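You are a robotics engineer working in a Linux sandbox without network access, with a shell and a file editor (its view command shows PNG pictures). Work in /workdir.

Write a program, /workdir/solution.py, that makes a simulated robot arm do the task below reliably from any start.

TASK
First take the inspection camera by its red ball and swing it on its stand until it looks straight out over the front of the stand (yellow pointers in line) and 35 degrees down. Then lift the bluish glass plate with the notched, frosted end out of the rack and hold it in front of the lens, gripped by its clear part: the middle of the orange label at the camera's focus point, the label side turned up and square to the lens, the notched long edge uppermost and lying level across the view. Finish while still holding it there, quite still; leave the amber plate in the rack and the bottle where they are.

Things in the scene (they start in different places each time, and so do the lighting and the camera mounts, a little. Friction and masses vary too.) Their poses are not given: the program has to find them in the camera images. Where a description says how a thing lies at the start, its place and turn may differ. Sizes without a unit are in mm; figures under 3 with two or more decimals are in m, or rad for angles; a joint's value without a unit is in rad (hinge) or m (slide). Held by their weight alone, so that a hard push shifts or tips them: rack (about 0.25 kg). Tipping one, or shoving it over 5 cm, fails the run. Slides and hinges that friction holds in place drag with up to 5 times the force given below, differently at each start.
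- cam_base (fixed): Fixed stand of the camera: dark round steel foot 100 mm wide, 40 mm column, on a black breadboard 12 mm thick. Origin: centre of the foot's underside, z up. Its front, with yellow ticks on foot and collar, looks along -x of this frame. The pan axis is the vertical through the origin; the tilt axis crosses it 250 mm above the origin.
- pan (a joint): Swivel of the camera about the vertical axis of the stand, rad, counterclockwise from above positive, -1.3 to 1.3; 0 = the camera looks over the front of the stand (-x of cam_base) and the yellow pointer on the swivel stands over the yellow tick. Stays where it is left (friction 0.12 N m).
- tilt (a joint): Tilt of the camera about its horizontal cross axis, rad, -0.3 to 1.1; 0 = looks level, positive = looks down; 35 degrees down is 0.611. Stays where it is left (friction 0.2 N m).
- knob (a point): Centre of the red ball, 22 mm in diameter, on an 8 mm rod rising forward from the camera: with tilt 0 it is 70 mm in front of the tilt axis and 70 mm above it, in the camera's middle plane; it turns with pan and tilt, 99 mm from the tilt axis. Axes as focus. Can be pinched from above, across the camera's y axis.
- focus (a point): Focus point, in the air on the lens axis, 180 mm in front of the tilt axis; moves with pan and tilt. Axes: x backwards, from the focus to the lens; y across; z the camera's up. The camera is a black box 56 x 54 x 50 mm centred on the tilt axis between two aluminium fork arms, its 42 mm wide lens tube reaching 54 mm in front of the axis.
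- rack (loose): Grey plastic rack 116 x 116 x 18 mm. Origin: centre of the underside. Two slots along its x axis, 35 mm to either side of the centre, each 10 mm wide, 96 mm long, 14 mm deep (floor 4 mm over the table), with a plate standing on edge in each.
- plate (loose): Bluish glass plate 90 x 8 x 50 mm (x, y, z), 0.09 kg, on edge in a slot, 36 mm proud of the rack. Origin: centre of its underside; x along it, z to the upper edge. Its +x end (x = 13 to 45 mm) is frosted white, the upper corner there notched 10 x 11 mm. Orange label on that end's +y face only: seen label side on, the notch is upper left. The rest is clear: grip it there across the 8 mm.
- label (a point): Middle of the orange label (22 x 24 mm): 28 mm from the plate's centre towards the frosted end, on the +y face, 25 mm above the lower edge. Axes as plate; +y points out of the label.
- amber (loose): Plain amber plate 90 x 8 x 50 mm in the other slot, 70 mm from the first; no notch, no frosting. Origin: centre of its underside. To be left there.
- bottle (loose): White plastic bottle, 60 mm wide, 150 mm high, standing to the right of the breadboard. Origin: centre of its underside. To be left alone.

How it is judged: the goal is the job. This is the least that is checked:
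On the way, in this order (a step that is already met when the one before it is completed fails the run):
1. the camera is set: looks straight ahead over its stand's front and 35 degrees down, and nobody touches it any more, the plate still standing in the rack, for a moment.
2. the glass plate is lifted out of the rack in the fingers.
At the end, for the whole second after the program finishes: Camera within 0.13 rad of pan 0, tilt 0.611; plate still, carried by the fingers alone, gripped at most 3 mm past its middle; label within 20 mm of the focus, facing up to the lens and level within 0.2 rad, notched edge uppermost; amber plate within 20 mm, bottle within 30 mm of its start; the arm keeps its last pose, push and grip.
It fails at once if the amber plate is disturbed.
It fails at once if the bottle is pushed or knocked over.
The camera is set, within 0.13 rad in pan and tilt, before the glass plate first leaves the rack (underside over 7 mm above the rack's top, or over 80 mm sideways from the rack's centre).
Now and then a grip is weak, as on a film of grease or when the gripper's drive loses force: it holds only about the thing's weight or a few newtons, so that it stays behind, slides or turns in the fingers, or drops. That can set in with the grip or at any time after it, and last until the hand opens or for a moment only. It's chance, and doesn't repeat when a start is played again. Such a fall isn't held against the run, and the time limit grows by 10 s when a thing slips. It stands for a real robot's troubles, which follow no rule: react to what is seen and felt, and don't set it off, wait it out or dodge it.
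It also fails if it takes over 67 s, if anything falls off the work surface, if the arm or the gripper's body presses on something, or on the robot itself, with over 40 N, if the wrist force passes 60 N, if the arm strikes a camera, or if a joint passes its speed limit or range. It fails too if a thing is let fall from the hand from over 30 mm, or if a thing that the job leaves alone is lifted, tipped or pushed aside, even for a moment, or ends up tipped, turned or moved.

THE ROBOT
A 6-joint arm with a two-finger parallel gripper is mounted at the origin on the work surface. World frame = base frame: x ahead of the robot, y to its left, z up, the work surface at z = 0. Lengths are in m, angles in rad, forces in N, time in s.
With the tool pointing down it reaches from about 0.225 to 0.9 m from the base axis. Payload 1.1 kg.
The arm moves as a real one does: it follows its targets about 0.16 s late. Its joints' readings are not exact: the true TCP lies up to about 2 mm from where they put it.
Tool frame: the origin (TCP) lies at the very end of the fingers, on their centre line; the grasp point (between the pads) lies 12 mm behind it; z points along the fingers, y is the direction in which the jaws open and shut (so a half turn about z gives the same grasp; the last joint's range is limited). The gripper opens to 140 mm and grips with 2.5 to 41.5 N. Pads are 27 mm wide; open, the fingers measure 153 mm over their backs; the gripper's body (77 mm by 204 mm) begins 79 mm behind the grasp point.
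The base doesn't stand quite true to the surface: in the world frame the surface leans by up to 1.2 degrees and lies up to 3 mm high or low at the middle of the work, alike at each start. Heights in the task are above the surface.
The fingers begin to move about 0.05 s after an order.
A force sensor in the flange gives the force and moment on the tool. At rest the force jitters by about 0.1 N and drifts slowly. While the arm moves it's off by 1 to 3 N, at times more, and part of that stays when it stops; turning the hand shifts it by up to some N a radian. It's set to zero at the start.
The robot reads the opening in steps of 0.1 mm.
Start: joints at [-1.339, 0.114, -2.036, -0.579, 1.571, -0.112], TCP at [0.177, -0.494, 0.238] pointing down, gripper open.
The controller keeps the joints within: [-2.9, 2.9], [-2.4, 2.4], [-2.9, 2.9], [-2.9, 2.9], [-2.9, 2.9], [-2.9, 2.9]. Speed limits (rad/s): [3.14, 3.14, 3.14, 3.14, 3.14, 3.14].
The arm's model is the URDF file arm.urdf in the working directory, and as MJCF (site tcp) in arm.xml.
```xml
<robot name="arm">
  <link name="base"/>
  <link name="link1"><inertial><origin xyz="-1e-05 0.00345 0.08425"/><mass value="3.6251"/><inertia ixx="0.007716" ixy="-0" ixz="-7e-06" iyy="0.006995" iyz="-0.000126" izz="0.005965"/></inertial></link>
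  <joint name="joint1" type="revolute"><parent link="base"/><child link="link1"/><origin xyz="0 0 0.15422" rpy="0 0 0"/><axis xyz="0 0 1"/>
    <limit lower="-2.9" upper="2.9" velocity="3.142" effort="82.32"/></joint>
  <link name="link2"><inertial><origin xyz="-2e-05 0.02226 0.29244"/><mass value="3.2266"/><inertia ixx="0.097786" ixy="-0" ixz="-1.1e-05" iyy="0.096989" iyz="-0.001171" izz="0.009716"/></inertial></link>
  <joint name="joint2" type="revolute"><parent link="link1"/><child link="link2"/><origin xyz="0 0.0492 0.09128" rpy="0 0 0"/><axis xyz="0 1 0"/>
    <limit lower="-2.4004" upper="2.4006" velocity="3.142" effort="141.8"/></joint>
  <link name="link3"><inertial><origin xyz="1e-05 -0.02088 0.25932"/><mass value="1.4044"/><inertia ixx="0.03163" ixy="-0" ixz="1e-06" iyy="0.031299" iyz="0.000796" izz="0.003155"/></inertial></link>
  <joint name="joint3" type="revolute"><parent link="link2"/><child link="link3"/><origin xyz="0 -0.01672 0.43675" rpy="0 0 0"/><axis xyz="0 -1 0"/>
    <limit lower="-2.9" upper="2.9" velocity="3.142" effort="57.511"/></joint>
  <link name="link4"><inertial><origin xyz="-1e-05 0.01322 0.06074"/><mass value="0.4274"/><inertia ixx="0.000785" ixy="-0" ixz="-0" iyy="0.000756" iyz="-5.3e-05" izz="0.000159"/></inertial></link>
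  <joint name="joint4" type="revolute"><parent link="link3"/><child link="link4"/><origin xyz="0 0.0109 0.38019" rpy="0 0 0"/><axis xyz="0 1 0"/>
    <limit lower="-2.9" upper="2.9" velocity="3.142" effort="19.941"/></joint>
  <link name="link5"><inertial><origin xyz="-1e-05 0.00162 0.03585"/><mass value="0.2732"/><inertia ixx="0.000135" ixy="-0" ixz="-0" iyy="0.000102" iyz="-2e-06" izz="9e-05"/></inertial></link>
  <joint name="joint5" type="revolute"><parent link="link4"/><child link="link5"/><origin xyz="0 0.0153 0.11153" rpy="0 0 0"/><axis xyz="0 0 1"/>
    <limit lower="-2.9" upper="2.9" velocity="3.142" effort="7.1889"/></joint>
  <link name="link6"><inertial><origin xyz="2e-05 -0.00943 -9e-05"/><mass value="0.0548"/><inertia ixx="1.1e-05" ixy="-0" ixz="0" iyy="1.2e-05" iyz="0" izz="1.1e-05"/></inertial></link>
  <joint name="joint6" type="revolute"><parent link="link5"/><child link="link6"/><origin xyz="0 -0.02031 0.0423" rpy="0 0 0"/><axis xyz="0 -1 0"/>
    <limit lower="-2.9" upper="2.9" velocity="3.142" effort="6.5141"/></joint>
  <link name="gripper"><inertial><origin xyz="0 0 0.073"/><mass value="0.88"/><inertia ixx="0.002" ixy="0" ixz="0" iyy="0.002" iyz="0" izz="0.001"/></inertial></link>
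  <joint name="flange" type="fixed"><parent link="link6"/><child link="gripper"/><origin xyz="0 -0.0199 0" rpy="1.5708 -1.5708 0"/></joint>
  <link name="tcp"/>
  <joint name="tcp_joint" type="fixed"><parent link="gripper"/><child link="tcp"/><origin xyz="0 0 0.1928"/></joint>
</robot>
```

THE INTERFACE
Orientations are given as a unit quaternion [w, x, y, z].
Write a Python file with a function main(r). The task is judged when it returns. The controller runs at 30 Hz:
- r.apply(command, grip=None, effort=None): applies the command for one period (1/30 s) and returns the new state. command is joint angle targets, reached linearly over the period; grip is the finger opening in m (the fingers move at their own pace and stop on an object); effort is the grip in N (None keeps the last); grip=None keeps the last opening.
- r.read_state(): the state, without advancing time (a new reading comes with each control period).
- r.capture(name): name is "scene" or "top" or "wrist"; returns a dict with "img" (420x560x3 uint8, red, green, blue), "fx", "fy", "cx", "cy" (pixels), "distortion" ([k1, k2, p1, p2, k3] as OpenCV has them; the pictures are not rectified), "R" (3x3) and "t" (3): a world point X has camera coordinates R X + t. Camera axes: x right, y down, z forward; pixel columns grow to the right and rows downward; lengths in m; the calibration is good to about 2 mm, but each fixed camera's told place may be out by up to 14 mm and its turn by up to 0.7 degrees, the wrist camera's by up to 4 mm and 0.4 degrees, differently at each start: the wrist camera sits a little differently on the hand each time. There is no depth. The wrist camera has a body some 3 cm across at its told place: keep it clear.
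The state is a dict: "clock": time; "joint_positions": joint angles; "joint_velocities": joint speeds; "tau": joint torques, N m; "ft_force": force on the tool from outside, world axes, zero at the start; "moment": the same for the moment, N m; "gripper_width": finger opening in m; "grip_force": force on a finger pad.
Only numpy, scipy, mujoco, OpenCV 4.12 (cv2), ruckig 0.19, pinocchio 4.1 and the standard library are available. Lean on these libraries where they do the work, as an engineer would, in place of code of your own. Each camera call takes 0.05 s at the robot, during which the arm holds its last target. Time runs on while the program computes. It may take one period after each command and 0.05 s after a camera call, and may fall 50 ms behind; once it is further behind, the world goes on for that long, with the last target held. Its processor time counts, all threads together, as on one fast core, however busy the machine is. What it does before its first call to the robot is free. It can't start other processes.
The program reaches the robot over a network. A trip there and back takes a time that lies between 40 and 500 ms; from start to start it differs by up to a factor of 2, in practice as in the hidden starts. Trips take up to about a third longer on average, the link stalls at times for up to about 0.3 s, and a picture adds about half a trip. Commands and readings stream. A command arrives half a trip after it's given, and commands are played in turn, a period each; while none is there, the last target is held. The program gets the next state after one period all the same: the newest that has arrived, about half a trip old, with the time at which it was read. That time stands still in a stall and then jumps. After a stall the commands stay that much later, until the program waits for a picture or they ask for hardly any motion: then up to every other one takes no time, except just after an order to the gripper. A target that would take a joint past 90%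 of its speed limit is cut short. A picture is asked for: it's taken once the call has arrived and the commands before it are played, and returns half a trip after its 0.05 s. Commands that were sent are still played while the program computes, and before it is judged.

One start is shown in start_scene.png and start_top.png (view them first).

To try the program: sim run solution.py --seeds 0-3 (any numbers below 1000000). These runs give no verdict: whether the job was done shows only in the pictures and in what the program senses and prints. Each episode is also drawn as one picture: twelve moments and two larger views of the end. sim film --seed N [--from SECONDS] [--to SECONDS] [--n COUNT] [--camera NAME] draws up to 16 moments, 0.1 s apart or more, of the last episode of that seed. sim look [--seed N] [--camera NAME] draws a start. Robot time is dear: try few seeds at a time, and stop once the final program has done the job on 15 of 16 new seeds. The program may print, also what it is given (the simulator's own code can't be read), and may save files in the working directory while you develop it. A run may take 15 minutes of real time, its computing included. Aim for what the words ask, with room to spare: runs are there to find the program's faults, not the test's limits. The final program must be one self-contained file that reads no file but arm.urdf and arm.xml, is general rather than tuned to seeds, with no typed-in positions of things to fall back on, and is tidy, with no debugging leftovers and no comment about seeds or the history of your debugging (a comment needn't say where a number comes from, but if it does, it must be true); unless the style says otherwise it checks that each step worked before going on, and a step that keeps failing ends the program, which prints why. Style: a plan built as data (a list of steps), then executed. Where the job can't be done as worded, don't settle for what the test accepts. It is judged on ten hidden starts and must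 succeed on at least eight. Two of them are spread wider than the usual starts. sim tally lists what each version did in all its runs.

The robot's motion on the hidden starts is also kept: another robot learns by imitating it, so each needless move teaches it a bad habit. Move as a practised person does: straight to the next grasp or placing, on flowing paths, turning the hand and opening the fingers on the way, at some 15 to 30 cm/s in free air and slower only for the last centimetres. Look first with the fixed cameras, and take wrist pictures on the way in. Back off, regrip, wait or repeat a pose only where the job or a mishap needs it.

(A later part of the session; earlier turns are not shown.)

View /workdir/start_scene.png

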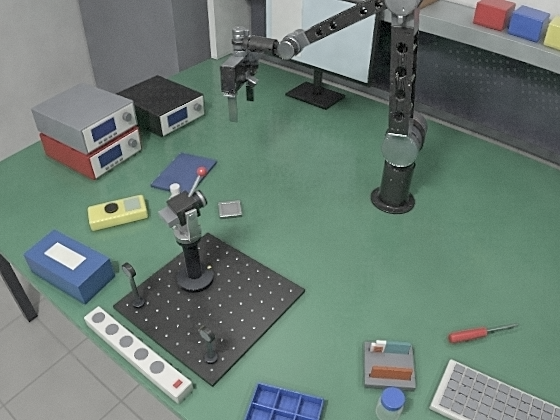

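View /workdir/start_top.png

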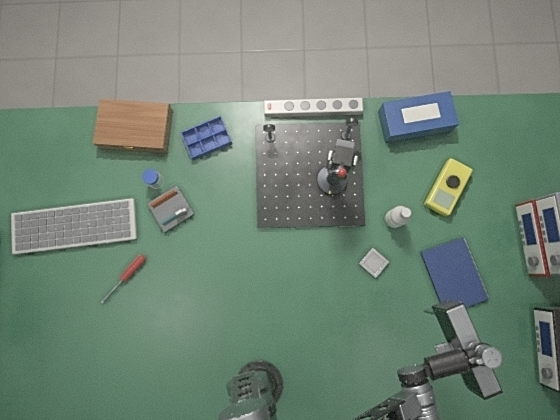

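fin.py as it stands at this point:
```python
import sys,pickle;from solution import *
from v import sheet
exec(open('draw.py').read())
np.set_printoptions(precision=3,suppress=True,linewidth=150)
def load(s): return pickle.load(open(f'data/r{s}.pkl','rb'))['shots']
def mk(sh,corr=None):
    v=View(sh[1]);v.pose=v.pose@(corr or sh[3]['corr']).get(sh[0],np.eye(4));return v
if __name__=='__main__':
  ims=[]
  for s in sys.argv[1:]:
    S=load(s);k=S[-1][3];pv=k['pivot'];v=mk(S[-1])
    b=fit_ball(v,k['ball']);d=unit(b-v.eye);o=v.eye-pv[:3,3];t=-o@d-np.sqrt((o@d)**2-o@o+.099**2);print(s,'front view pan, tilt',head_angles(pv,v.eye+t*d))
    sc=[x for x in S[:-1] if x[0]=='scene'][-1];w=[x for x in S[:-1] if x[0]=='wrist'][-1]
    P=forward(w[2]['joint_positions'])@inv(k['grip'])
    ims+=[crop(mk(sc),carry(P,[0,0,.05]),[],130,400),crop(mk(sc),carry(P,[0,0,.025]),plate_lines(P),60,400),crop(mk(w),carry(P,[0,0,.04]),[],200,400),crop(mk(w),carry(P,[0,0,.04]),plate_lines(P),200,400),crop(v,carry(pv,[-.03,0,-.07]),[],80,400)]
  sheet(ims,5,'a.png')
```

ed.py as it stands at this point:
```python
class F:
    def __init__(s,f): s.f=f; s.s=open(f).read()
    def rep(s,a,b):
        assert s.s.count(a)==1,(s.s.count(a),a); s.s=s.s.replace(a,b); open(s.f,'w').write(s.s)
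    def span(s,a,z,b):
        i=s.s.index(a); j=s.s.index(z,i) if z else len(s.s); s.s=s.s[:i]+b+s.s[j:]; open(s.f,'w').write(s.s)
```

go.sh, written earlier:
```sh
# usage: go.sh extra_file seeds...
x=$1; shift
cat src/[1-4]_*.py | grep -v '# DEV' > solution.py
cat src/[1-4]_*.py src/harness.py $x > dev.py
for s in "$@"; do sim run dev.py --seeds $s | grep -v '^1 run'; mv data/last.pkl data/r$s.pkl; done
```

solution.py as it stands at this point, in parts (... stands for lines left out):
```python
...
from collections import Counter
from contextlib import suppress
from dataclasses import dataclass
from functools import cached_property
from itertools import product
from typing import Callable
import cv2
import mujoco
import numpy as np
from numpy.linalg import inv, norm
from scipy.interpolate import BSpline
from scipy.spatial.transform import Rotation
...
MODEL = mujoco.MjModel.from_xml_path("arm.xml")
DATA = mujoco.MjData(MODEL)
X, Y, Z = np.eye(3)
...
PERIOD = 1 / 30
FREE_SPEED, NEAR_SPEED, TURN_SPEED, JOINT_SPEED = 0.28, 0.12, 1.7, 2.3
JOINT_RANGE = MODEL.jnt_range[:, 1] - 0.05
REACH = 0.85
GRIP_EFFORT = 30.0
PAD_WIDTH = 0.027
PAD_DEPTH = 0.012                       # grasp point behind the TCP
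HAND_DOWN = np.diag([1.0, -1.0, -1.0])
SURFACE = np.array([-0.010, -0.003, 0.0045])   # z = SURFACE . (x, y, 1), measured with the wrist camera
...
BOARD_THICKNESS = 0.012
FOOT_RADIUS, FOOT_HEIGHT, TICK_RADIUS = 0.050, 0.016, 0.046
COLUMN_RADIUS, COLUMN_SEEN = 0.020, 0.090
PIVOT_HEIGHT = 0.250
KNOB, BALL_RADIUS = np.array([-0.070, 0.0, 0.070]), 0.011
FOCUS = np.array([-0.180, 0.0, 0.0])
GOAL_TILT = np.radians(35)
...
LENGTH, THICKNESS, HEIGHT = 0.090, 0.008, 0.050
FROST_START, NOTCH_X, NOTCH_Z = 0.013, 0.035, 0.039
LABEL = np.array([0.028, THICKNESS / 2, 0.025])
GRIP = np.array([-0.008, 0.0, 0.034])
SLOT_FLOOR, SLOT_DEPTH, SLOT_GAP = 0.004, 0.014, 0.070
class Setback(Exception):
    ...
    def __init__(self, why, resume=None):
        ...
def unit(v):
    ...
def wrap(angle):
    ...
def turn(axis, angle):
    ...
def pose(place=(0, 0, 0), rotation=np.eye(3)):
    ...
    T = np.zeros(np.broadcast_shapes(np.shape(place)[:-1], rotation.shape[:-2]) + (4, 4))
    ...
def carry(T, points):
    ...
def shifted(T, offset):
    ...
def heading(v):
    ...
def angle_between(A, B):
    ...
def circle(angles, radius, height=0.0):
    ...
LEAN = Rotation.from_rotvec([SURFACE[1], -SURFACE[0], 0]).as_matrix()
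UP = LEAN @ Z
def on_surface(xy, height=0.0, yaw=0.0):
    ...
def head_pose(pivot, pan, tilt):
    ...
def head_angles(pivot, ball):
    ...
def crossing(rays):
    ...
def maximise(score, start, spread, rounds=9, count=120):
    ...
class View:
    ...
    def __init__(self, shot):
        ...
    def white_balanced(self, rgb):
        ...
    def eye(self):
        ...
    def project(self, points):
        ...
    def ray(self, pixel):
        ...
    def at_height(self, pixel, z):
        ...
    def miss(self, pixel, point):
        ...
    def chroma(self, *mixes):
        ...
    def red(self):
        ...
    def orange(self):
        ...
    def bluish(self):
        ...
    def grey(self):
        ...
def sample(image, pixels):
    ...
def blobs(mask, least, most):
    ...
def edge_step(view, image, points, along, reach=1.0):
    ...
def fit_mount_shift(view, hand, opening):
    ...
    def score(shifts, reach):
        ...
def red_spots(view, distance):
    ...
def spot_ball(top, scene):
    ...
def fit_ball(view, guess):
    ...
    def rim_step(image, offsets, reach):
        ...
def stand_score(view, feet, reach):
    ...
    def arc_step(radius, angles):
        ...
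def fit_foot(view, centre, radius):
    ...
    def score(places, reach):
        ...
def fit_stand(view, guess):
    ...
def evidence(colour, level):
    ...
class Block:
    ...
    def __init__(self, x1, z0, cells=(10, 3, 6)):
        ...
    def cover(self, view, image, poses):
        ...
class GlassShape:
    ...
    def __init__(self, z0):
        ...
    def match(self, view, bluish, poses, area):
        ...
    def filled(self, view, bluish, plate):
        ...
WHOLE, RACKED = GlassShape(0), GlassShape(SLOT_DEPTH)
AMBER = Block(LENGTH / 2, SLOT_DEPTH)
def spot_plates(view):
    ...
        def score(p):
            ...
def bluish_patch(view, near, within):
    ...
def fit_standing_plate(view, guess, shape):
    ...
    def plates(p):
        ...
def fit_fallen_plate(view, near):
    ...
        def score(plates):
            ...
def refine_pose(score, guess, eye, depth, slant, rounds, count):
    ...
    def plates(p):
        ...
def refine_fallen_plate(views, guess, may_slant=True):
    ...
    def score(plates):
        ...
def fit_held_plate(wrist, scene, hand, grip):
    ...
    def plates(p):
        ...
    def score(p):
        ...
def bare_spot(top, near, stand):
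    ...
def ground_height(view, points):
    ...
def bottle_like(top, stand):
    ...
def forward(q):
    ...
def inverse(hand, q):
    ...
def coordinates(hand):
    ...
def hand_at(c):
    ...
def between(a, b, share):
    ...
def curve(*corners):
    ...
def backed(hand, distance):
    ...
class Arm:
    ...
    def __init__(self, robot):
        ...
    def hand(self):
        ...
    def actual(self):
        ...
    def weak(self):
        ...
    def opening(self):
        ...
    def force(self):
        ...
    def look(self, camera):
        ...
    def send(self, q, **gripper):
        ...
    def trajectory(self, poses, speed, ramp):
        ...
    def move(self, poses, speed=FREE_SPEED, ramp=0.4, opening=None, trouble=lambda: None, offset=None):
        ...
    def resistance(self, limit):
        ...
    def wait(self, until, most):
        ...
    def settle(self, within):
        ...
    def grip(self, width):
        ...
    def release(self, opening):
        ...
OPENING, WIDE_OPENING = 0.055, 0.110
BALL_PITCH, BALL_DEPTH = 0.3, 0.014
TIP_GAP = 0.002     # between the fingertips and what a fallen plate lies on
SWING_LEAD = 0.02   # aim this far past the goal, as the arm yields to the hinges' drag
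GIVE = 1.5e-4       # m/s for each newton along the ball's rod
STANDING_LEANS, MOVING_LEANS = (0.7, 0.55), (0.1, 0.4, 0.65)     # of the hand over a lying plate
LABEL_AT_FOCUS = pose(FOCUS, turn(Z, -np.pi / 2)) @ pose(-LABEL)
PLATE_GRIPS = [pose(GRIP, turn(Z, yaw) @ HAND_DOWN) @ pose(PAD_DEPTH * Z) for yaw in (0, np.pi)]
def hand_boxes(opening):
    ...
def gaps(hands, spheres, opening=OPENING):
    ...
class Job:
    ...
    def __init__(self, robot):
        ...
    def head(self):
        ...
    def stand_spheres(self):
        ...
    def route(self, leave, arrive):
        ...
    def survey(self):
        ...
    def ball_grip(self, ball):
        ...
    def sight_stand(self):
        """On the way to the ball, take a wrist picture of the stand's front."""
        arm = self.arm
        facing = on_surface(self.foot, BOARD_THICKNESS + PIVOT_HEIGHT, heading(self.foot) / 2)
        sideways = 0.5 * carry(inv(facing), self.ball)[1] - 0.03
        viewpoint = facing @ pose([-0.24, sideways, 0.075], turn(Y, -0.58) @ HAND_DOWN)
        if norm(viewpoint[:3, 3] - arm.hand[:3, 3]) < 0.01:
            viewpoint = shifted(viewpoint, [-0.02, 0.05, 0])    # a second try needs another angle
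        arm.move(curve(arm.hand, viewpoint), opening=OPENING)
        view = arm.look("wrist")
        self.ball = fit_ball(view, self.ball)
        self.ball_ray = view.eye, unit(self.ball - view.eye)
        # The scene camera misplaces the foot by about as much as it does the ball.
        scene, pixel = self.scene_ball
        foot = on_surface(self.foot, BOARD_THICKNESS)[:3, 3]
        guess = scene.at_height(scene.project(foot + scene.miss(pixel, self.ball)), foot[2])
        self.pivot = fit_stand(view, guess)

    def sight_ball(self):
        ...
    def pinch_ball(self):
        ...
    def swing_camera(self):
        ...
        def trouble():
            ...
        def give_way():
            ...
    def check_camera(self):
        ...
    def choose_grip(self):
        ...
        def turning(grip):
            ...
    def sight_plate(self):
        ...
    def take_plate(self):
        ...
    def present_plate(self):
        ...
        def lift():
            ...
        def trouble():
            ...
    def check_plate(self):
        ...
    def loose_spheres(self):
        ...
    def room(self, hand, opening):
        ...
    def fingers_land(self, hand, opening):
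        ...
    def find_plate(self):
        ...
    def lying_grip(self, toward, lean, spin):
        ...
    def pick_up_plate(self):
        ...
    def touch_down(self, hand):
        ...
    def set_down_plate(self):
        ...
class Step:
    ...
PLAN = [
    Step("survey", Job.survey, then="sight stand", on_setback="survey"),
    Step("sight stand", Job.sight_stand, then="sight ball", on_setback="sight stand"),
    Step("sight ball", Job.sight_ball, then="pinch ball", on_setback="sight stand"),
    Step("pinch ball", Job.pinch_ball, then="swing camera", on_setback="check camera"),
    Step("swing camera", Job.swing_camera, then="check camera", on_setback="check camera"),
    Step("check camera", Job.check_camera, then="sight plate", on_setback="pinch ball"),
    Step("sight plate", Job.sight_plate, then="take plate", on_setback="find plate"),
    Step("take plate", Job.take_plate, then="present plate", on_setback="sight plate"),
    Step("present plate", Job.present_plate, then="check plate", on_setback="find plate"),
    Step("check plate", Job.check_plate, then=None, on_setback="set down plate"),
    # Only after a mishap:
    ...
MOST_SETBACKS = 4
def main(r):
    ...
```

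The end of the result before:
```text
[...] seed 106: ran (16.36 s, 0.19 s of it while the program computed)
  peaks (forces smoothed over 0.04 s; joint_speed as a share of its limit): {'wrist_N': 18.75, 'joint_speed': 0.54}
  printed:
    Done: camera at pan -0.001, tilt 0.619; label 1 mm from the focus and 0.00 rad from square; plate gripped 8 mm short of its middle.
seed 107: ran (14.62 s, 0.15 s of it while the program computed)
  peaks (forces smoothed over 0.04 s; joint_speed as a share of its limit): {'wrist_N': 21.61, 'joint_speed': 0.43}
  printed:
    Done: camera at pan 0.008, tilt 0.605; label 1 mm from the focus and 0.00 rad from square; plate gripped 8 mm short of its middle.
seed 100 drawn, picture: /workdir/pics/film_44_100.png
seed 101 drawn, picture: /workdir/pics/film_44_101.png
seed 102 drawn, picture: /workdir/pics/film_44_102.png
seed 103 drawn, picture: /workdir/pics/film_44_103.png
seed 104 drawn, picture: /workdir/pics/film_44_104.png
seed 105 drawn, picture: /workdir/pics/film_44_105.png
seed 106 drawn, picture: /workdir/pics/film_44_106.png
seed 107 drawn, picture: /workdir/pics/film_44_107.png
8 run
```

```bash
cd /workdir; sim run solution.py --seeds 108-115 | grep -v drawn; python - <<'E'
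import cv2,glob,numpy as np
I=[cv2.imread(sorted(glob.glob(f'pics/film_*_{s}.png'))[-1]) for s in range(100,116)]
T=[np.hstack([cv2.resize(i[505:665,950:1150],(325,260),interpolation=2),cv2.resize(i[675:1125,150:420],(156,260))]) for i in I]
cv2.imwrite('a.png',np.vstack([np.hstack(T[k:k+4]) for k in range(0,16,4)]))
E
```

View /workdir/a.png

```text
seed 108: ran (15.38 s, 0.18 s of it while the program computed)
  peaks (forces smoothed over 0.04 s; joint_speed as a share of its limit): {'wrist_N': 21.44, 'joint_speed': 0.63}
  printed:
    Done: camera at pan 0.001, tilt 0.586; label 1 mm from the focus and 0.00 rad from square; plate gripped 9 mm short of its middle.
seed 109: ran (16.11 s, 0.2 s of it while the program computed)
  peaks (forces smoothed over 0.04 s; joint_speed as a share of its limit): {'wrist_N': 13.89, 'joint_speed': 0.62}
  printed:
    Done: camera at pan 0.019, tilt 0.617; label 1 mm from the focus and 0.01 rad from square; plate gripped 8 mm short of its middle.
seed 110: ran (15.95 s, 0.19 s of it while the program computed)
  peaks (forces smoothed over 0.04 s; joint_speed as a share of its limit): {'wrist_N': 22.36, 'joint_speed': 0.58}
  printed:
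    Done: camera at pan 0.015, tilt 0.606; label 1 mm from the focus and 0.01 rad from square; plate gripped 9 mm short of its middle.
seed 111: ran (17.51 s, 0.18 s of it while the program computed)
  peaks (forces smoothed over 0.04 s; joint_speed as a share of its limit): {'wrist_N': 19.89, 'joint_speed': 0.37}
  printed:
    sight stand: the yellow tick on the stand's foot is not to be seen
    sight stand: the wrist camera does not show the red ball
    Done: camera at pan 0.001, tilt 0.597; label 0 mm from the focus and 0.00 rad from square; plate gripped 8 mm short of its middle.
seed 112: ran (17.12 s, 0.17 s of it while the program computed)
  peaks (forces smoothed over 0.04 s; joint_speed as a share of its limit): {'wrist_N': 22.3, 'joint_speed': 0.62}
  printed:
    Done: camera at pan -0.013, tilt 0.595; label 1 mm from the focus and 0.01 rad from square; plate gripped 8 mm short of its middle.
seed 113: ran (15.02 s, 0.17 s of it while the program computed)
  peaks (forces smoothed over 0.04 s; joint_speed as a share of its limit): {'wrist_N': 12.1, 'joint_speed': 0.34}
  printed:
    Done: camera at pan 0.002, tilt 0.617; label 1 mm from the focus and 0.01 rad from square; plate gripped 8 mm short of its middle.
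seed 114: ran (14.69 s, 0.17 s of it while the program computed)
  peaks (forces smoothed over 0.04 s; joint_speed as a share of its limit): {'wrist_N': 20.66, 'joint_speed': 0.47}
  printed:
    Done: camera at pan -0.004, tilt 0.588; label 1 mm from the focus and 0.00 rad from square; plate gripped 7 mm short of its middle.
seed 115: ran (14.89 s, 0.16 s of it while the program computed)
  peaks (forces smoothed over 0.04 s; joint_speed as a share of its limit): {'wrist_N': 26.73, 'joint_speed': 0.5}
  printed:
    Done: camera at pan 0.016, tilt 0.603; label 2 mm from the focus and 0.00 rad from square; plate gripped 7 mm short of its middle.
8 run
```

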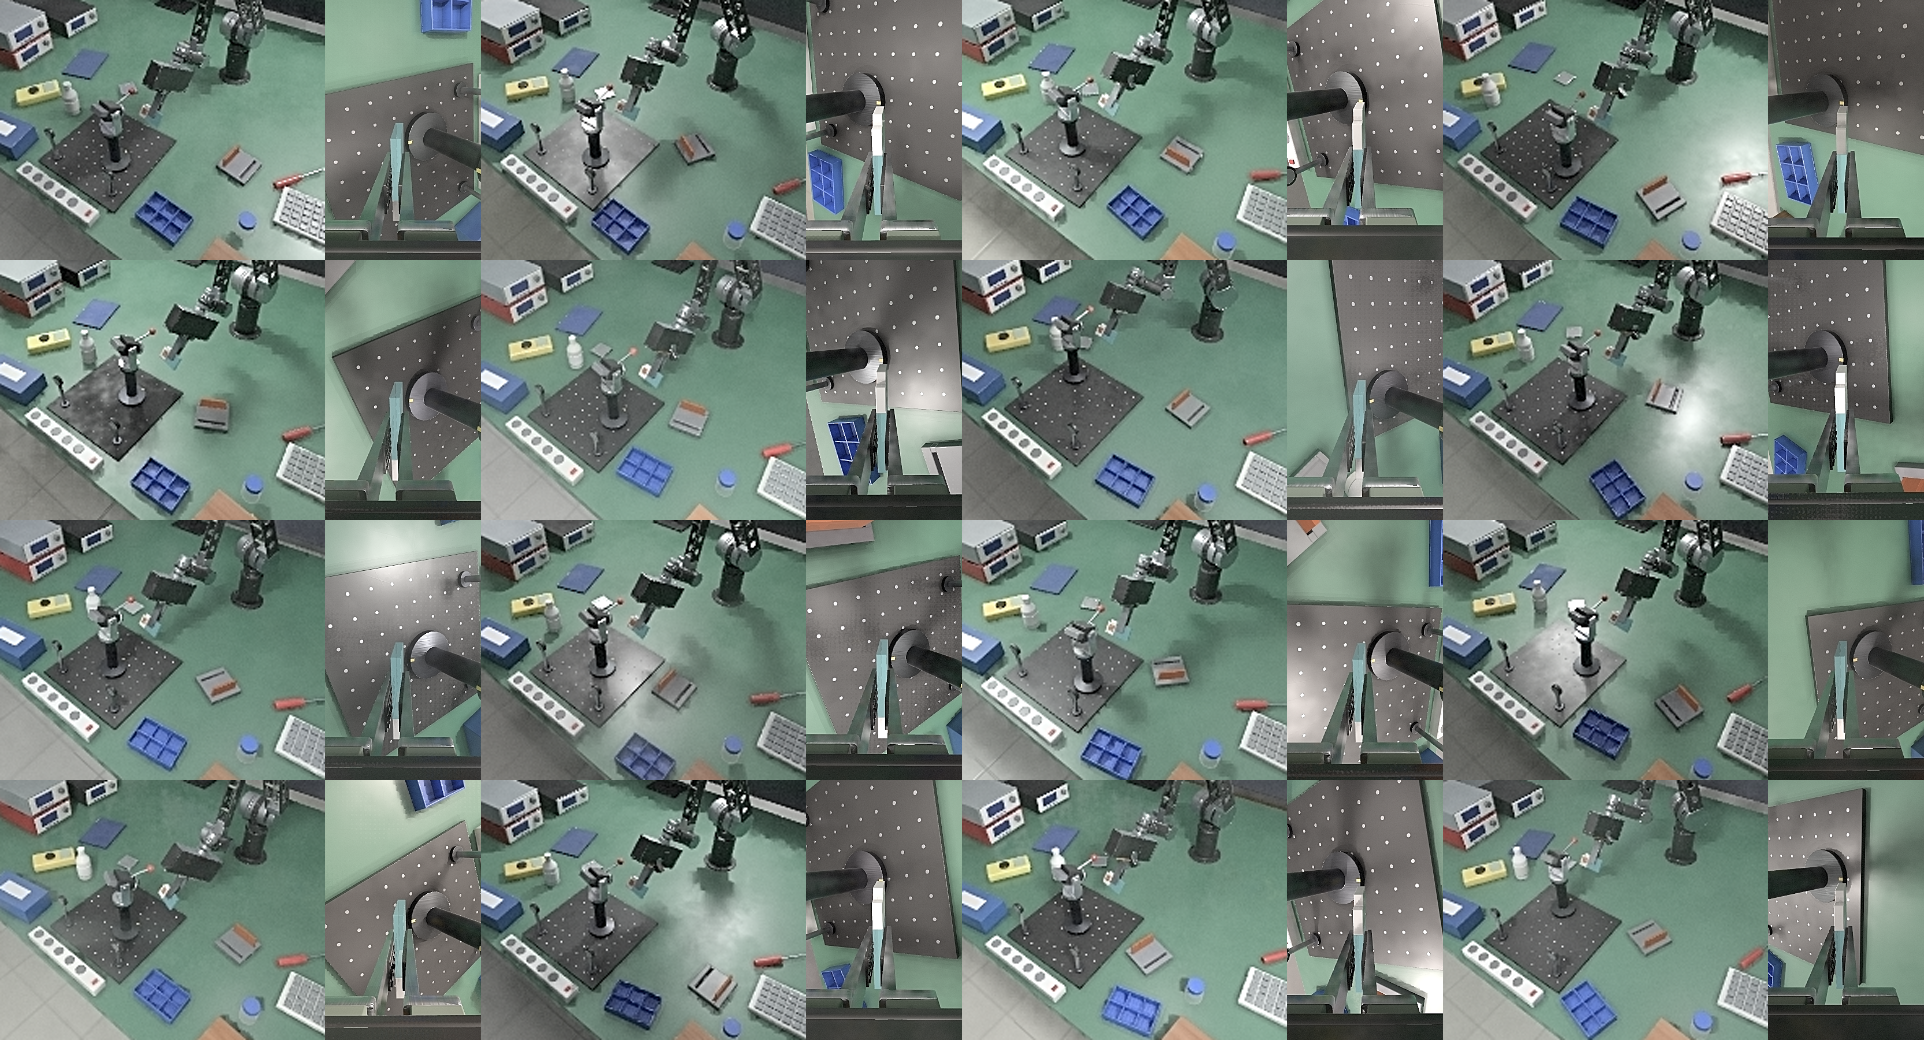

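```bash
cd /workdir; f=$(sim film --seed 111 --from 3.0 --to 6.3 --n 12 --camera wrist | awk '{print $2}'); cp $f b.png; sim tally | tail -8
```

View /workdir/b.png

```text
version 5, dev.py: 4 runs, on seeds 2-3,7-8; peak wrist force 32 N, highest fall 0 mm, largest shift of a thing to be left alone 1 mm
version 6, dev.py: 3 runs, on seeds 4,9-10; peak wrist force 60 N, highest fall 89 mm, largest shift of a thing to be left alone 1 mm
version 7, dev.py: 3 runs, on seeds 4,9-10; peak wrist force 61 N, highest fall 89 mm, largest shift of a thing to be left alone 1 mm
version 8, dev.py: 1 runs, on seeds 9; peak wrist force 16 N, highest fall 64 mm, largest shift of a thing to be left alone 0 mm
version 9, dev.py: 1 runs, on seeds 12; peak wrist force 15 N, highest fall 0 mm, largest shift of a thing to be left alone 1 mm
version 10, dev.py: 1 runs, on seeds 13; peak wrist force 21 N, highest fall 0 mm, largest shift of a thing to be left alone 0 mm
version 11, dev.py: 1 runs, on seeds 14; peak wrist force 16 N, highest fall 0 mm, largest shift of a thing to be left alone 2 mm
version 12, solution.py as it stands: 16 runs, on seeds 100-115; peak wrist force 27 N, highest fall 0 mm, largest shift of a thing to be left alone 2 mm
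```

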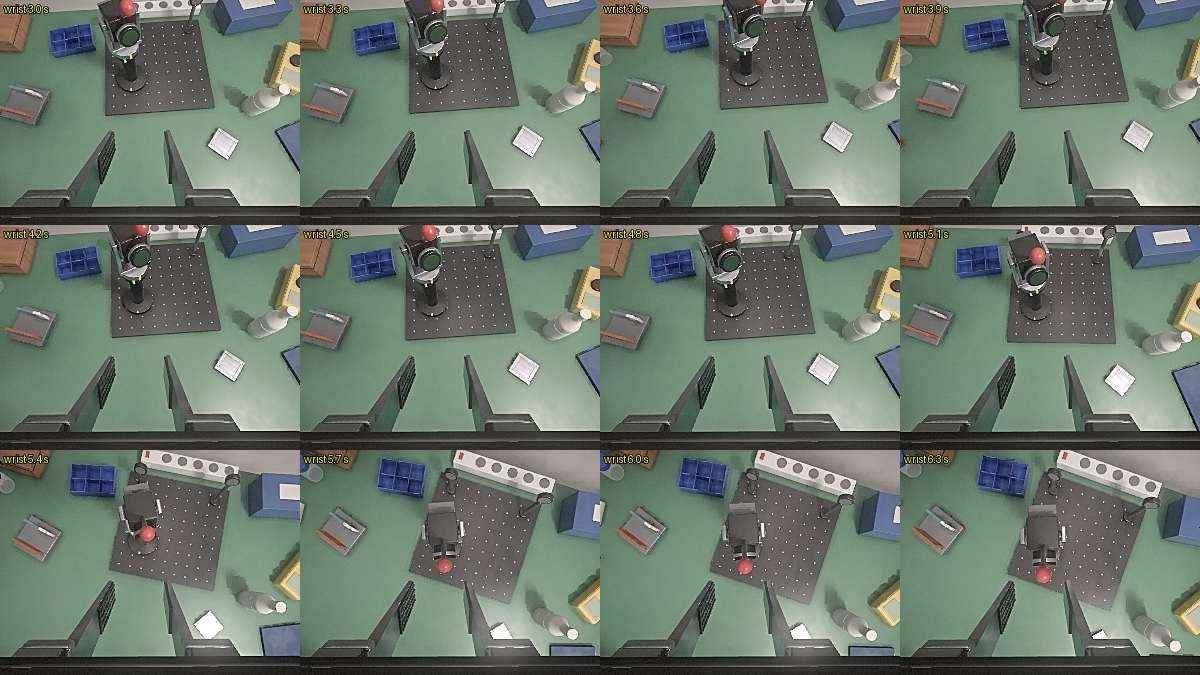

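```bash
cd /workdir; cat > fr.py <<'E'
from fin import *
d=pickle.load(open('data/s0.pkl','rb'));v=View(d['wrist']);mount=inv(forward(d['s']['joint_positions']))@v.pose
def test(fn):
    g=np.random.default_rng(0);o=[]
    for i in range(1500):
        xy=g.uniform([.55,-.33],[.73,-.02]);pv=on_surface(xy,.262,heading(xy)+g.uniform(-.45,.45));ball=carry(head_pose(pv,*g.uniform([-1.2,-.3],[1.2,.5])),KNOB)
        e=g.normal(0,.009,3);foot=xy+e[:2]+g.normal(0,.005,2);F=on_surface(foot,.262,heading(foot)/2);b=carry(inv(F),ball+e)
        p,pitch=fn(*b);v.pose=shifted(F@pose(p,turn(Y,-pitch)@HAND_DOWN),[-.004,-.007,-.002])@mount
        t=carry(pv,[-.046,0,-.234]);c=carry(pv,[0,0,-.19]);o.append([*v.project(ball),*v.project(t),norm(v.project(ball)-v.project(c)),norm((v.eye-t)[:2])/(v.eye-t)[2]*100])
    print(np.percentile(o,[0,1,50,100],axis=0).round())
print('ball u,v  tick u,v  ball-column px  obliquity')
test(lambda x,y,z:([-.24,.5*y-.03,.075],.58))
test(lambda x,y,z:([-.235+.3*x,.5*y-.03,max(z+.035,.075)],.66))
test(lambda x,y,z:([-.24+.3*x,.5*y-.03,max(z+.04,.07)],.68))
E
python fr.py
```

```text
ball u,v  tick u,v  ball-column px  obliquity
[[146. -80. 211. 148.  33.  37.]
 [161. -45. 220. 152.  43.  40.]
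 [209.  26. 248. 166. 119.  45.]
 [293. 112. 286. 183. 209.  52.]]
[[159.  -3. 215. 156.  46.  40.]
 [172.  15. 221. 165.  55.  41.]
 [220.  55. 250. 182. 105.  48.]
 [293. 100. 286. 202. 169.  58.]]
[[159.   4. 216. 159.  48.  41.]
 [175.  20. 222. 167.  57.  43.]
 [221.  59. 250. 185. 104.  49.]
 [292. 101. 286. 205. 165.  60.]]
```

```bash
cd /workdir; sed -i '/^test(/d' fr.py; echo 'test(lambda x,y,z:([-.24+.3*x,.5*y-.03,max(z+.055,.07)],.70))' >> fr.py; python fr.py
python - <<'E'
from ed import F
f=F('src/4_job.py')
f.span('        sideways = 0.5','        if norm(viewpoint','''        x, y, z = carry(inv(facing), self.ball)     # the viewpoint follows the ball, to frame it with the foot
        viewpoint = facing @ pose([0.3 * x - 0.24, 0.5 * y - 0.03, max(z + 0.055, 0.07)], turn(Y, -0.7) @ HAND_DOWN)
''')
f.rep('arm.hand[:3, 3]) < 0.01:','arm.hand[:3, 3]) < 0.03:')
f.rep('[-0.02, 0.05, 0]','[0, 0.05, 0.02]')
E
cat src/[1-4]_*.py | grep -v '# DEV' > solution.py; python kin.py; bash go.sh /dev/null 111 6; python fin.py 111 6
```

View /workdir/a.png

```text
ball u,v  tick u,v  ball-column px  obliquity
[[164.  23. 218. 168.  43.  41.]
 [180.  39. 223. 175.  52.  42.]
 [225.  75. 251. 193.  96.  49.]
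 [292. 115. 286. 212. 157.  59.]]
present_plate the stand is in the way [ 0.692 -0.042] -0.37 0.85 [0.543 0.101]
299 Counter({('present_plate', 'the stand is in the way'): 1})
gaps x6, amber, plate-stand, slot, q6, speed, time
[[  0.165   0.03    0.016   0.012   0.037   0.011   0.049   0.064  -0.005  -2.421  -2.3   -12.633]
 [  0.168   0.031   0.016   0.014   0.093   0.011   0.052   0.098  -0.005  -2.277  -2.254 -12.169]
 [  0.188   0.034   0.016   0.016   0.28    0.011   0.062   0.098  -0.004  -1.702  -1.532 -10.8  ]]
seed 111: ran (17.67 s, 0.16 s of it while the program computed)
  peaks (forces smoothed over 0.04 s; joint_speed as a share of its limit): {'wrist_N': 18.34, 'joint_speed': 0.53}
  printed:
    survey 0.0; sight stand 0.6;   foot guess err [0.0073 0.0055] [0.4429]
    sight ball 2.8;   miss 0.0002 excess 0.0024 angles [ 0.4492 -0.0801] yaw -0.05
    pinch ball 4.2; swing camera 5.4;   short [-0.0024  0.0088] [-3.7059 -3.4292  8.3029]
    check camera 7.0;   wrist [0.0032 0.6329] scene [0.0078 0.5973]
    sight plate 7.5;   bow 0 gap 0.0143
    take plate 9.8; present plate 11.3;   bow 0 gap 0.0106
    check plate 13.8;   pads [-0.0081 -0.0002  0.034 ] off 0.0002 askew 0.004
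    Done: camera at pan 0.002, tilt 0.602; label 0 mm from the focus and 0.00 rad from square; plate gripped 8 mm short of its middle.
seed 111 drawn, picture: /workdir/pics/film_53_111.png
seed 6: ran (19.63 s, 0.17 s of it while the program computed)
  peaks (forces smoothed over 0.04 s; joint_speed as a share of its limit): {'wrist_N': 16.93, 'joint_speed': 0.52}
  printed:
    survey 0.0; sight stand 0.6;   foot guess err [0.0005 0.0002] [0.517]
    sight ball 2.7;   miss 0.0001 excess -0.0000 angles [ 0.7137 -0.1079] yaw 0.00
    pinch ball 4.0; swing camera 5.2;   short [-0.0362  0.0328] [-3.3576 -2.7494  9.4248]
      short [ 0.0011 -0.0032] [-3.0462 -2.6618  9.6665]
    check camera 7.7;   wrist [-0.0017  0.622 ] scene [0.007  0.5881]
    sight plate 8.2;   bow 0 gap 0.0111
    take plate 10.9; present plate 12.4;   bow 0 gap 0.0106
    check plate 15.6;   pads [-0.0079 -0.0001  0.0347] off 0.0004 askew 0.006
    Done: camera at pan -0.001, tilt 0.614; label 0 mm from the focus and 0.01 rad from square; plate gripped 8 mm short of its middle.
seed 6 drawn, picture: /workdir/pics/film_54_6.png
111 front view pan, tilt [0.004 0.601]
6 front view pan, tilt [-0.     0.602]
```

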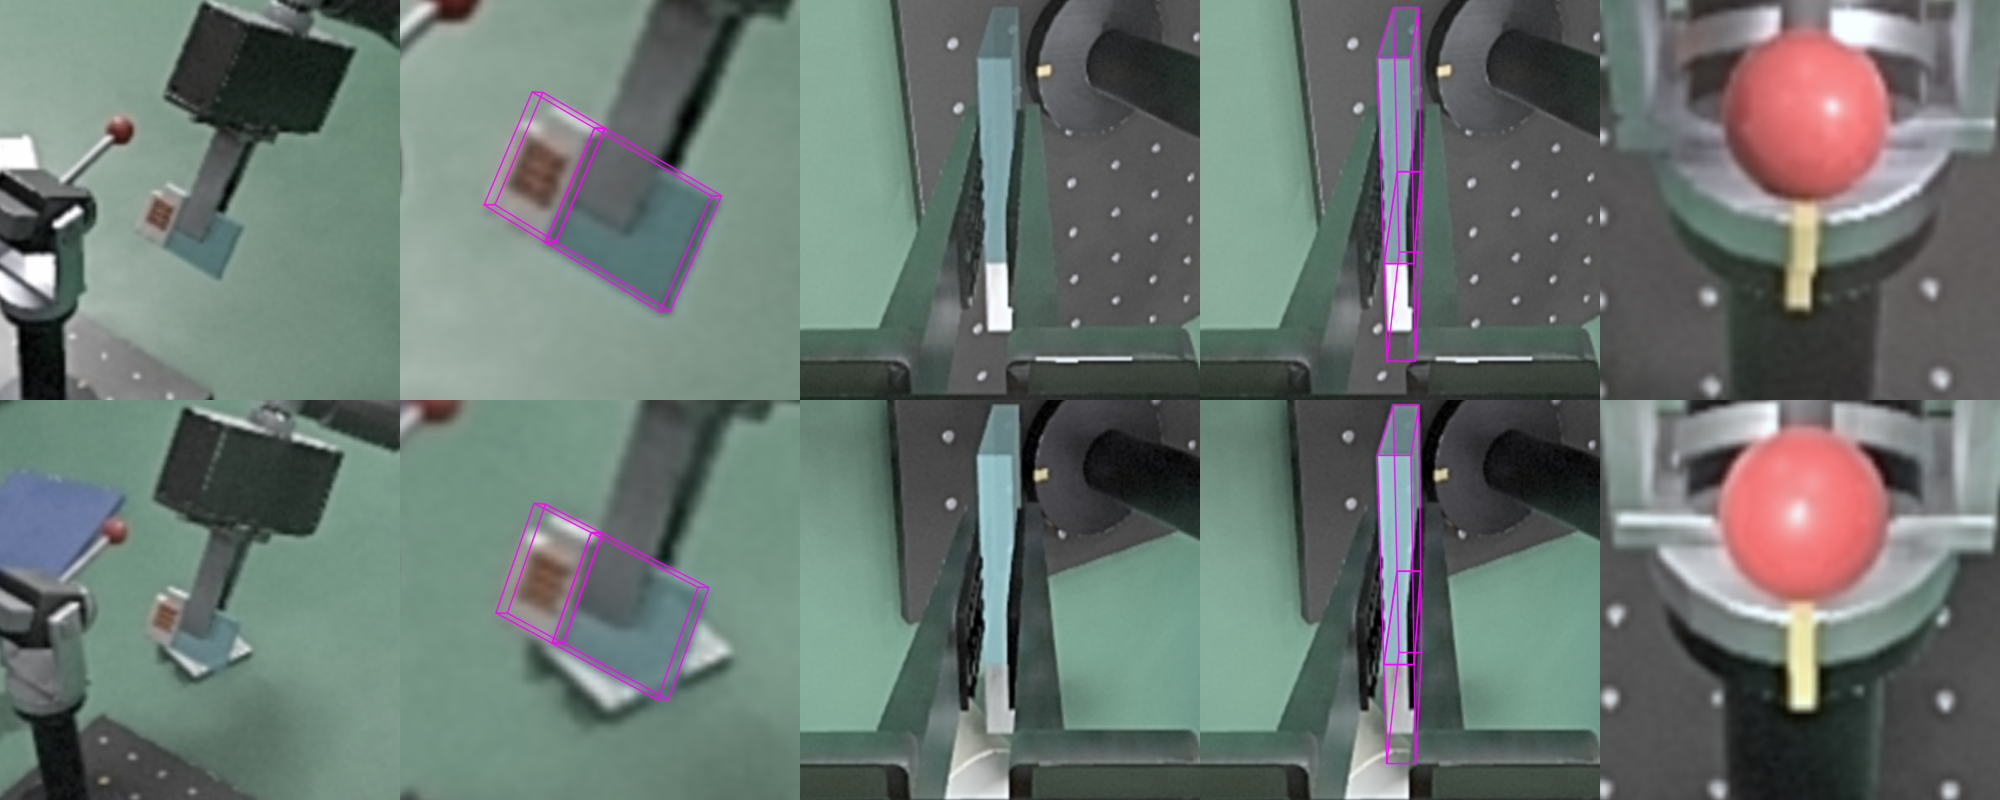

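```bash
cd /workdir; python - <<'E'
from fin import *
for s in (111,6,2,3,7,8,4,9,10,12,13,14):
    S=load(s);v=mk(S[3]);c=carry(S[4][3]['pivot'],-.25*Z)[:2];y=np.arange(-1.57,1.57,.01)+heading(c-v.eye[:2])
    ring=np.array([circle(y+np.pi,TICK_RADIUS+d,FOOT_HEIGHT) for d in(-.003,0,.003)]);C=sample(v.rgb,v.project(carry(on_surface(c,.012),ring))).mean(0);Yl=C[:,:2].min(1)-C[:,2];Yl-=np.median(Yl)
    print(s,Yl.max().round(),Yl[abs(y-y[Yl.argmax()])>.25].max().round(),end=' | ')
E
grep -n -i 'dev\b\|seed\|debug' solution.py; grep -n 'print' solution.py
```

```text
111 21.0 2.0 | 6 23.0 1.0 | 2 21.0 2.0 | 3 24.0 1.0 | 7 19.0 1.0 | 8 27.0 2.0 | 4 27.0 1.0 | 9 22.0 3.0 | 10 21.0 3.0 | 12 26.0 4.0 | 13 26.0 4.0 | 14 20.0 3.0 | 1009:            print(f"Done: camera at pan {pan:.3f}, tilt {tilt:.3f}; label {1000 * off:.0f} mm from the focus "
1194:            print(f"{step.name}: {setback}")
1197:                print(f"Giving up: '{step.name}' failed {MOST_SETBACKS} times.")
```

```bash
cd /workdir; sim run solution.py --seeds 200-207 | grep -v drawn
```

```text
seed 200: ran (15.55 s, 0.15 s of it while the program computed)
  peaks (forces smoothed over 0.04 s; joint_speed as a share of its limit): {'wrist_N': 22.74, 'joint_speed': 0.57}
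  printed:
    Done: camera at pan 0.005, tilt 0.611; label 1 mm from the focus and 0.00 rad from square; plate gripped 8 mm short of its middle.
seed 201: ran (15.05 s, 0.17 s of it while the program computed)
  peaks (forces smoothed over 0.04 s; joint_speed as a share of its limit): {'wrist_N': 17.24, 'joint_speed': 0.42}
  printed:
    Done: camera at pan 0.012, tilt 0.612; label 1 mm from the focus and 0.00 rad from square; plate gripped 7 mm short of its middle.
seed 202: ran (16.16 s, 0.16 s of it while the program computed)
  peaks (forces smoothed over 0.04 s; joint_speed as a share of its limit): {'wrist_N': 19.84, 'joint_speed': 0.66}
  printed:
    Done: camera at pan 0.019, tilt 0.611; label 1 mm from the focus and 0.01 rad from square; plate gripped 8 mm short of its middle.
seed 203: ran (15.52 s, 0.17 s of it while the program computed)
  peaks (forces smoothed over 0.04 s; joint_speed as a share of its limit): {'wrist_N': 13.94, 'joint_speed': 0.63}
  printed:
    Done: camera at pan 0.009, tilt 0.609; label 1 mm from the focus and 0.00 rad from square; plate gripped 8 mm short of its middle.
seed 204: ran (14.18 s, 0.17 s of it while the program computed)
  peaks (forces smoothed over 0.04 s; joint_speed as a share of its limit): {'wrist_N': 22.18, 'joint_speed': 0.67}
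  printed:
    Done: camera at pan 0.003, tilt 0.592; label 1 mm from the focus and 0.00 rad from square; plate gripped 8 mm short of its middle.
seed 205: ran (16.02 s, 0.15 s of it while the program computed)
  peaks (forces smoothed over 0.04 s; joint_speed as a share of its limit): {'wrist_N': 16.96, 'joint_speed': 0.61}
  printed:
    present plate: the grip went weak
    Done: camera at pan -0.008, tilt 0.591; label 1 mm from the focus and 0.03 rad from square; plate gripped 9 mm short of its middle.
seed 206: ran (14.95 s, 0.16 s of it while the program computed)
  peaks (forces smoothed over 0.04 s; joint_speed as a share of its limit): {'wrist_N': 16.13, 'joint_speed': 0.45}
  printed:
    Done: camera at pan -0.002, tilt 0.590; label 1 mm from the focus and 0.00 rad from square; plate gripped 8 mm short of its middle.
seed 207: ran (15.27 s, 0.16 s of it while the program computed)
  peaks (forces smoothed over 0.04 s; joint_speed as a share of its limit): {'wrist_N': 18.21, 'joint_speed': 0.38}
  printed:
    Done: camera at pan 0.015, tilt 0.617; label 1 mm from the focus and 0.00 rad from square; plate gripped 7 mm short of its middle.
8 run
```

```bash
cd /workdir; sim run solution.py --seeds 208-215 | grep -v drawn; sim tally | tail -3; python - <<'E'
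import cv2,glob,numpy as np
I=[cv2.imread(sorted(glob.glob(f'pics/film_*_{s}.png'))[-1]) for s in range(200,216)]
T=[np.hstack([cv2.resize(i[505:665,950:1150],(325,260),interpolation=2),cv2.resize(i[675:1125,150:420],(156,260))]) for i in I]
cv2.imwrite('a.png',np.vstack([np.hstack(T[k:k+4]) for k in range(0,16,4)]))
E
```

View /workdir/a.png

```text
seed 208: ran (19.64 s, 0.17 s of it while the program computed)
  peaks (forces smoothed over 0.04 s; joint_speed as a share of its limit): {'wrist_N': 17.71, 'joint_speed': 0.35}
  printed:
    present plate: the plate slipped out
    Done: camera at pan 0.012, tilt 0.602; label 1 mm from the focus and 0.02 rad from square; plate gripped 8 mm short of its middle.
seed 209: ran (15.14 s, 0.16 s of it while the program computed)
  peaks (forces smoothed over 0.04 s; joint_speed as a share of its limit): {'wrist_N': 16.47, 'joint_speed': 0.47}
  printed:
    Done: camera at pan -0.000, tilt 0.617; label 2 mm from the focus and 0.01 rad from square; plate gripped 7 mm short of its middle.
seed 210: ran (15.43 s, 0.17 s of it while the program computed)
  peaks (forces smoothed over 0.04 s; joint_speed as a share of its limit): {'wrist_N': 24.05, 'joint_speed': 0.57}
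  printed:
    Done: camera at pan 0.005, tilt 0.631; label 1 mm from the focus and 0.00 rad from square; plate gripped 7 mm short of its middle.
seed 211: ran (16.47 s, 0.15 s of it while the program computed)
  peaks (forces smoothed over 0.04 s; joint_speed as a share of its limit): {'wrist_N': 25.83, 'joint_speed': 0.71}
  printed:
    Done: camera at pan -0.003, tilt 0.614; label 0 mm from the focus and 0.01 rad from square; plate gripped 8 mm short of its middle.
seed 212: ran (16.76 s, 0.14 s of it while the program computed)
  peaks (forces smoothed over 0.04 s; joint_speed as a share of its limit): {'wrist_N': 12.35, 'joint_speed': 0.49}
  printed:
    Done: camera at pan -0.016, tilt 0.618; label 1 mm from the focus and 0.01 rad from square; plate gripped 7 mm short of its middle.
seed 213: ran (16.45 s, 0.17 s of it while the program computed)
  peaks (forces smoothed over 0.04 s; joint_speed as a share of its limit): {'wrist_N': 17.76, 'joint_speed': 0.3}
  printed:
    Done: camera at pan 0.019, tilt 0.587; label 2 mm from the focus and 0.01 rad from square; plate gripped 9 mm short of its middle.
seed 214: ran (15.4 s, 0.17 s of it while the program computed)
  peaks (forces smoothed over 0.04 s; joint_speed as a share of its limit): {'wrist_N': 20.87, 'joint_speed': 0.48}
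  printed:
    Done: camera at pan 0.002, tilt 0.601; label 2 mm from the focus and 0.01 rad from square; plate gripped 8 mm short of its middle.
seed 215: ran (19.05 s, 0.15 s of it while the program computed)
  peaks (forces smoothed over 0.04 s; joint_speed as a share of its limit): {'wrist_N': 11.04, 'joint_speed': 0.44}
  printed:
    present plate: the grip went weak
    Done: camera at pan 0.011, tilt 0.605; label 2 mm from the focus and 0.01 rad from square; plate gripped 7 mm short of its middle.
8 run
version 12, solution.py: 16 runs, on seeds 100-115; peak wrist force 27 N, highest fall 0 mm, largest shift of a thing to be left alone 2 mm
version 13, dev.py: 2 runs, on seeds 6,111; peak wrist force 18 N, highest fall 0 mm, largest shift of a thing to be left alone 1 mm
version 14, solution.py as it stands: 16 runs, on seeds 200-215; peak wrist force 26 N, highest fall 0 mm, largest shift of a thing to be left alone 2 mm
```

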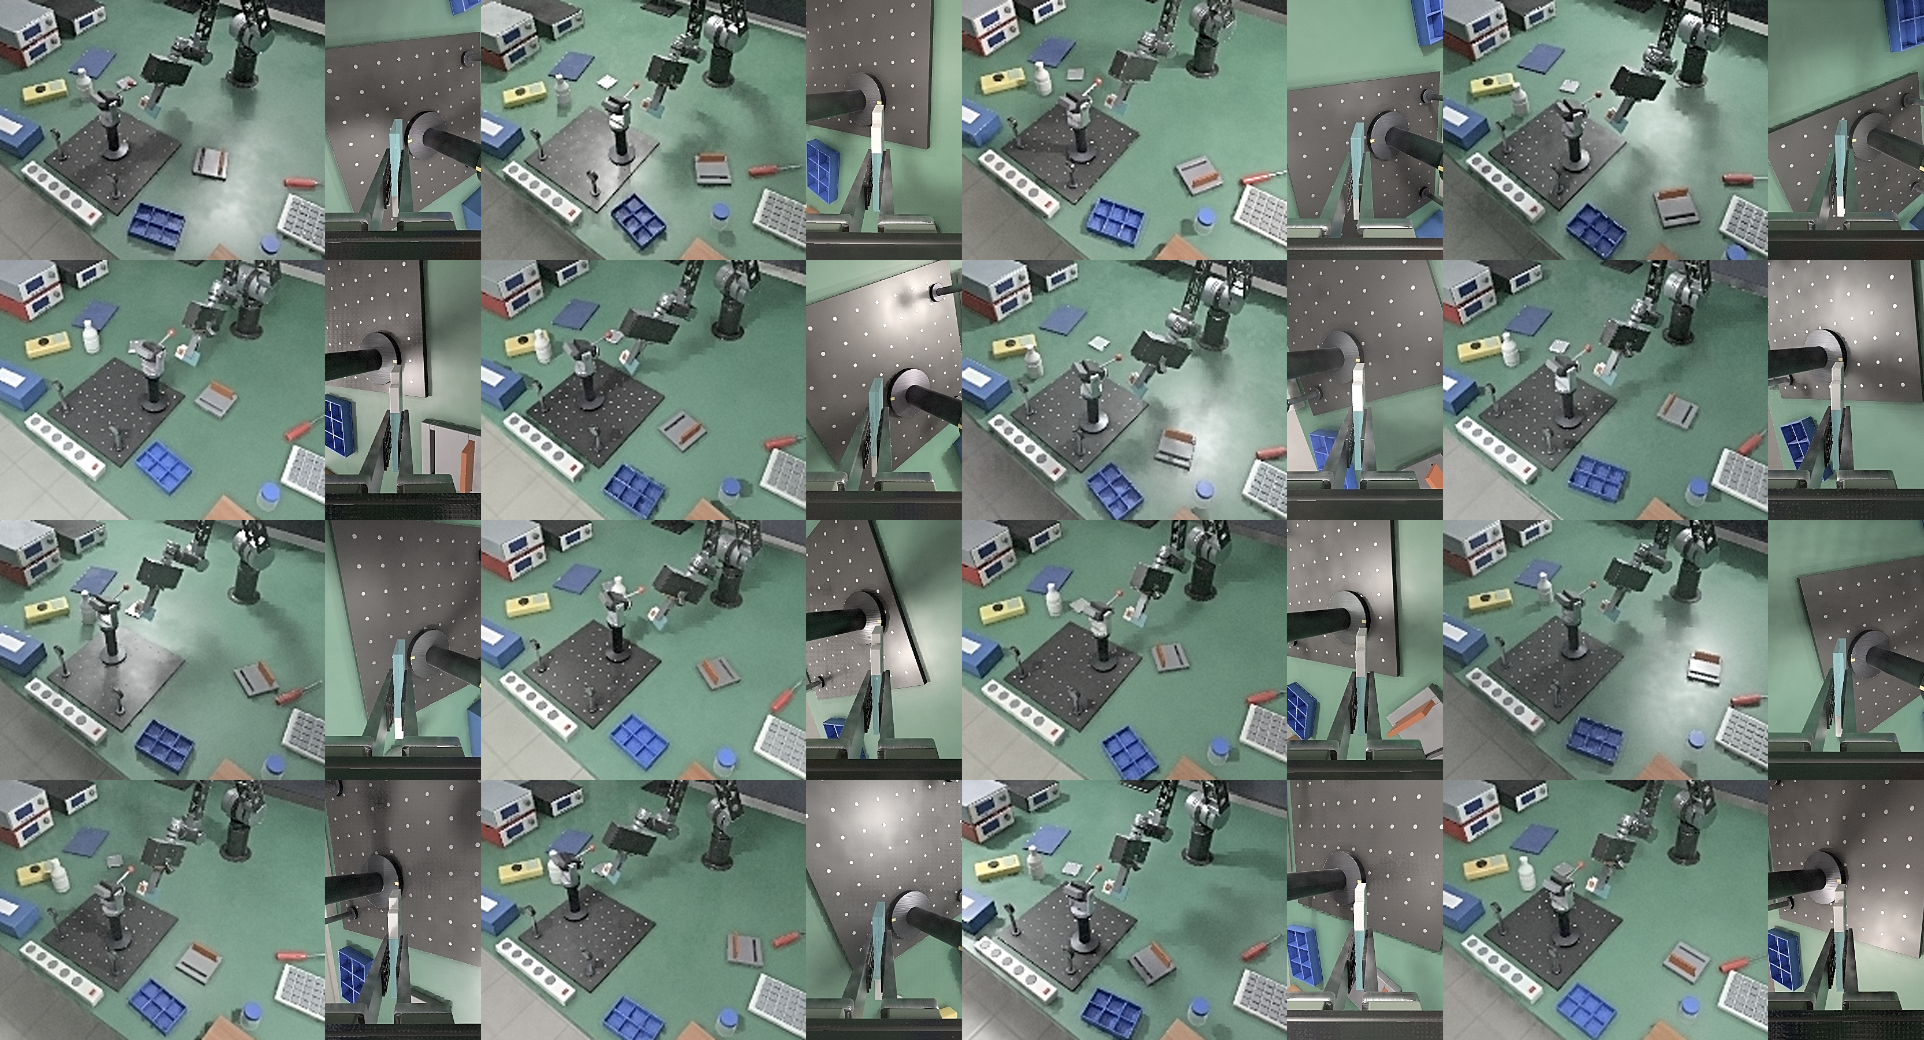

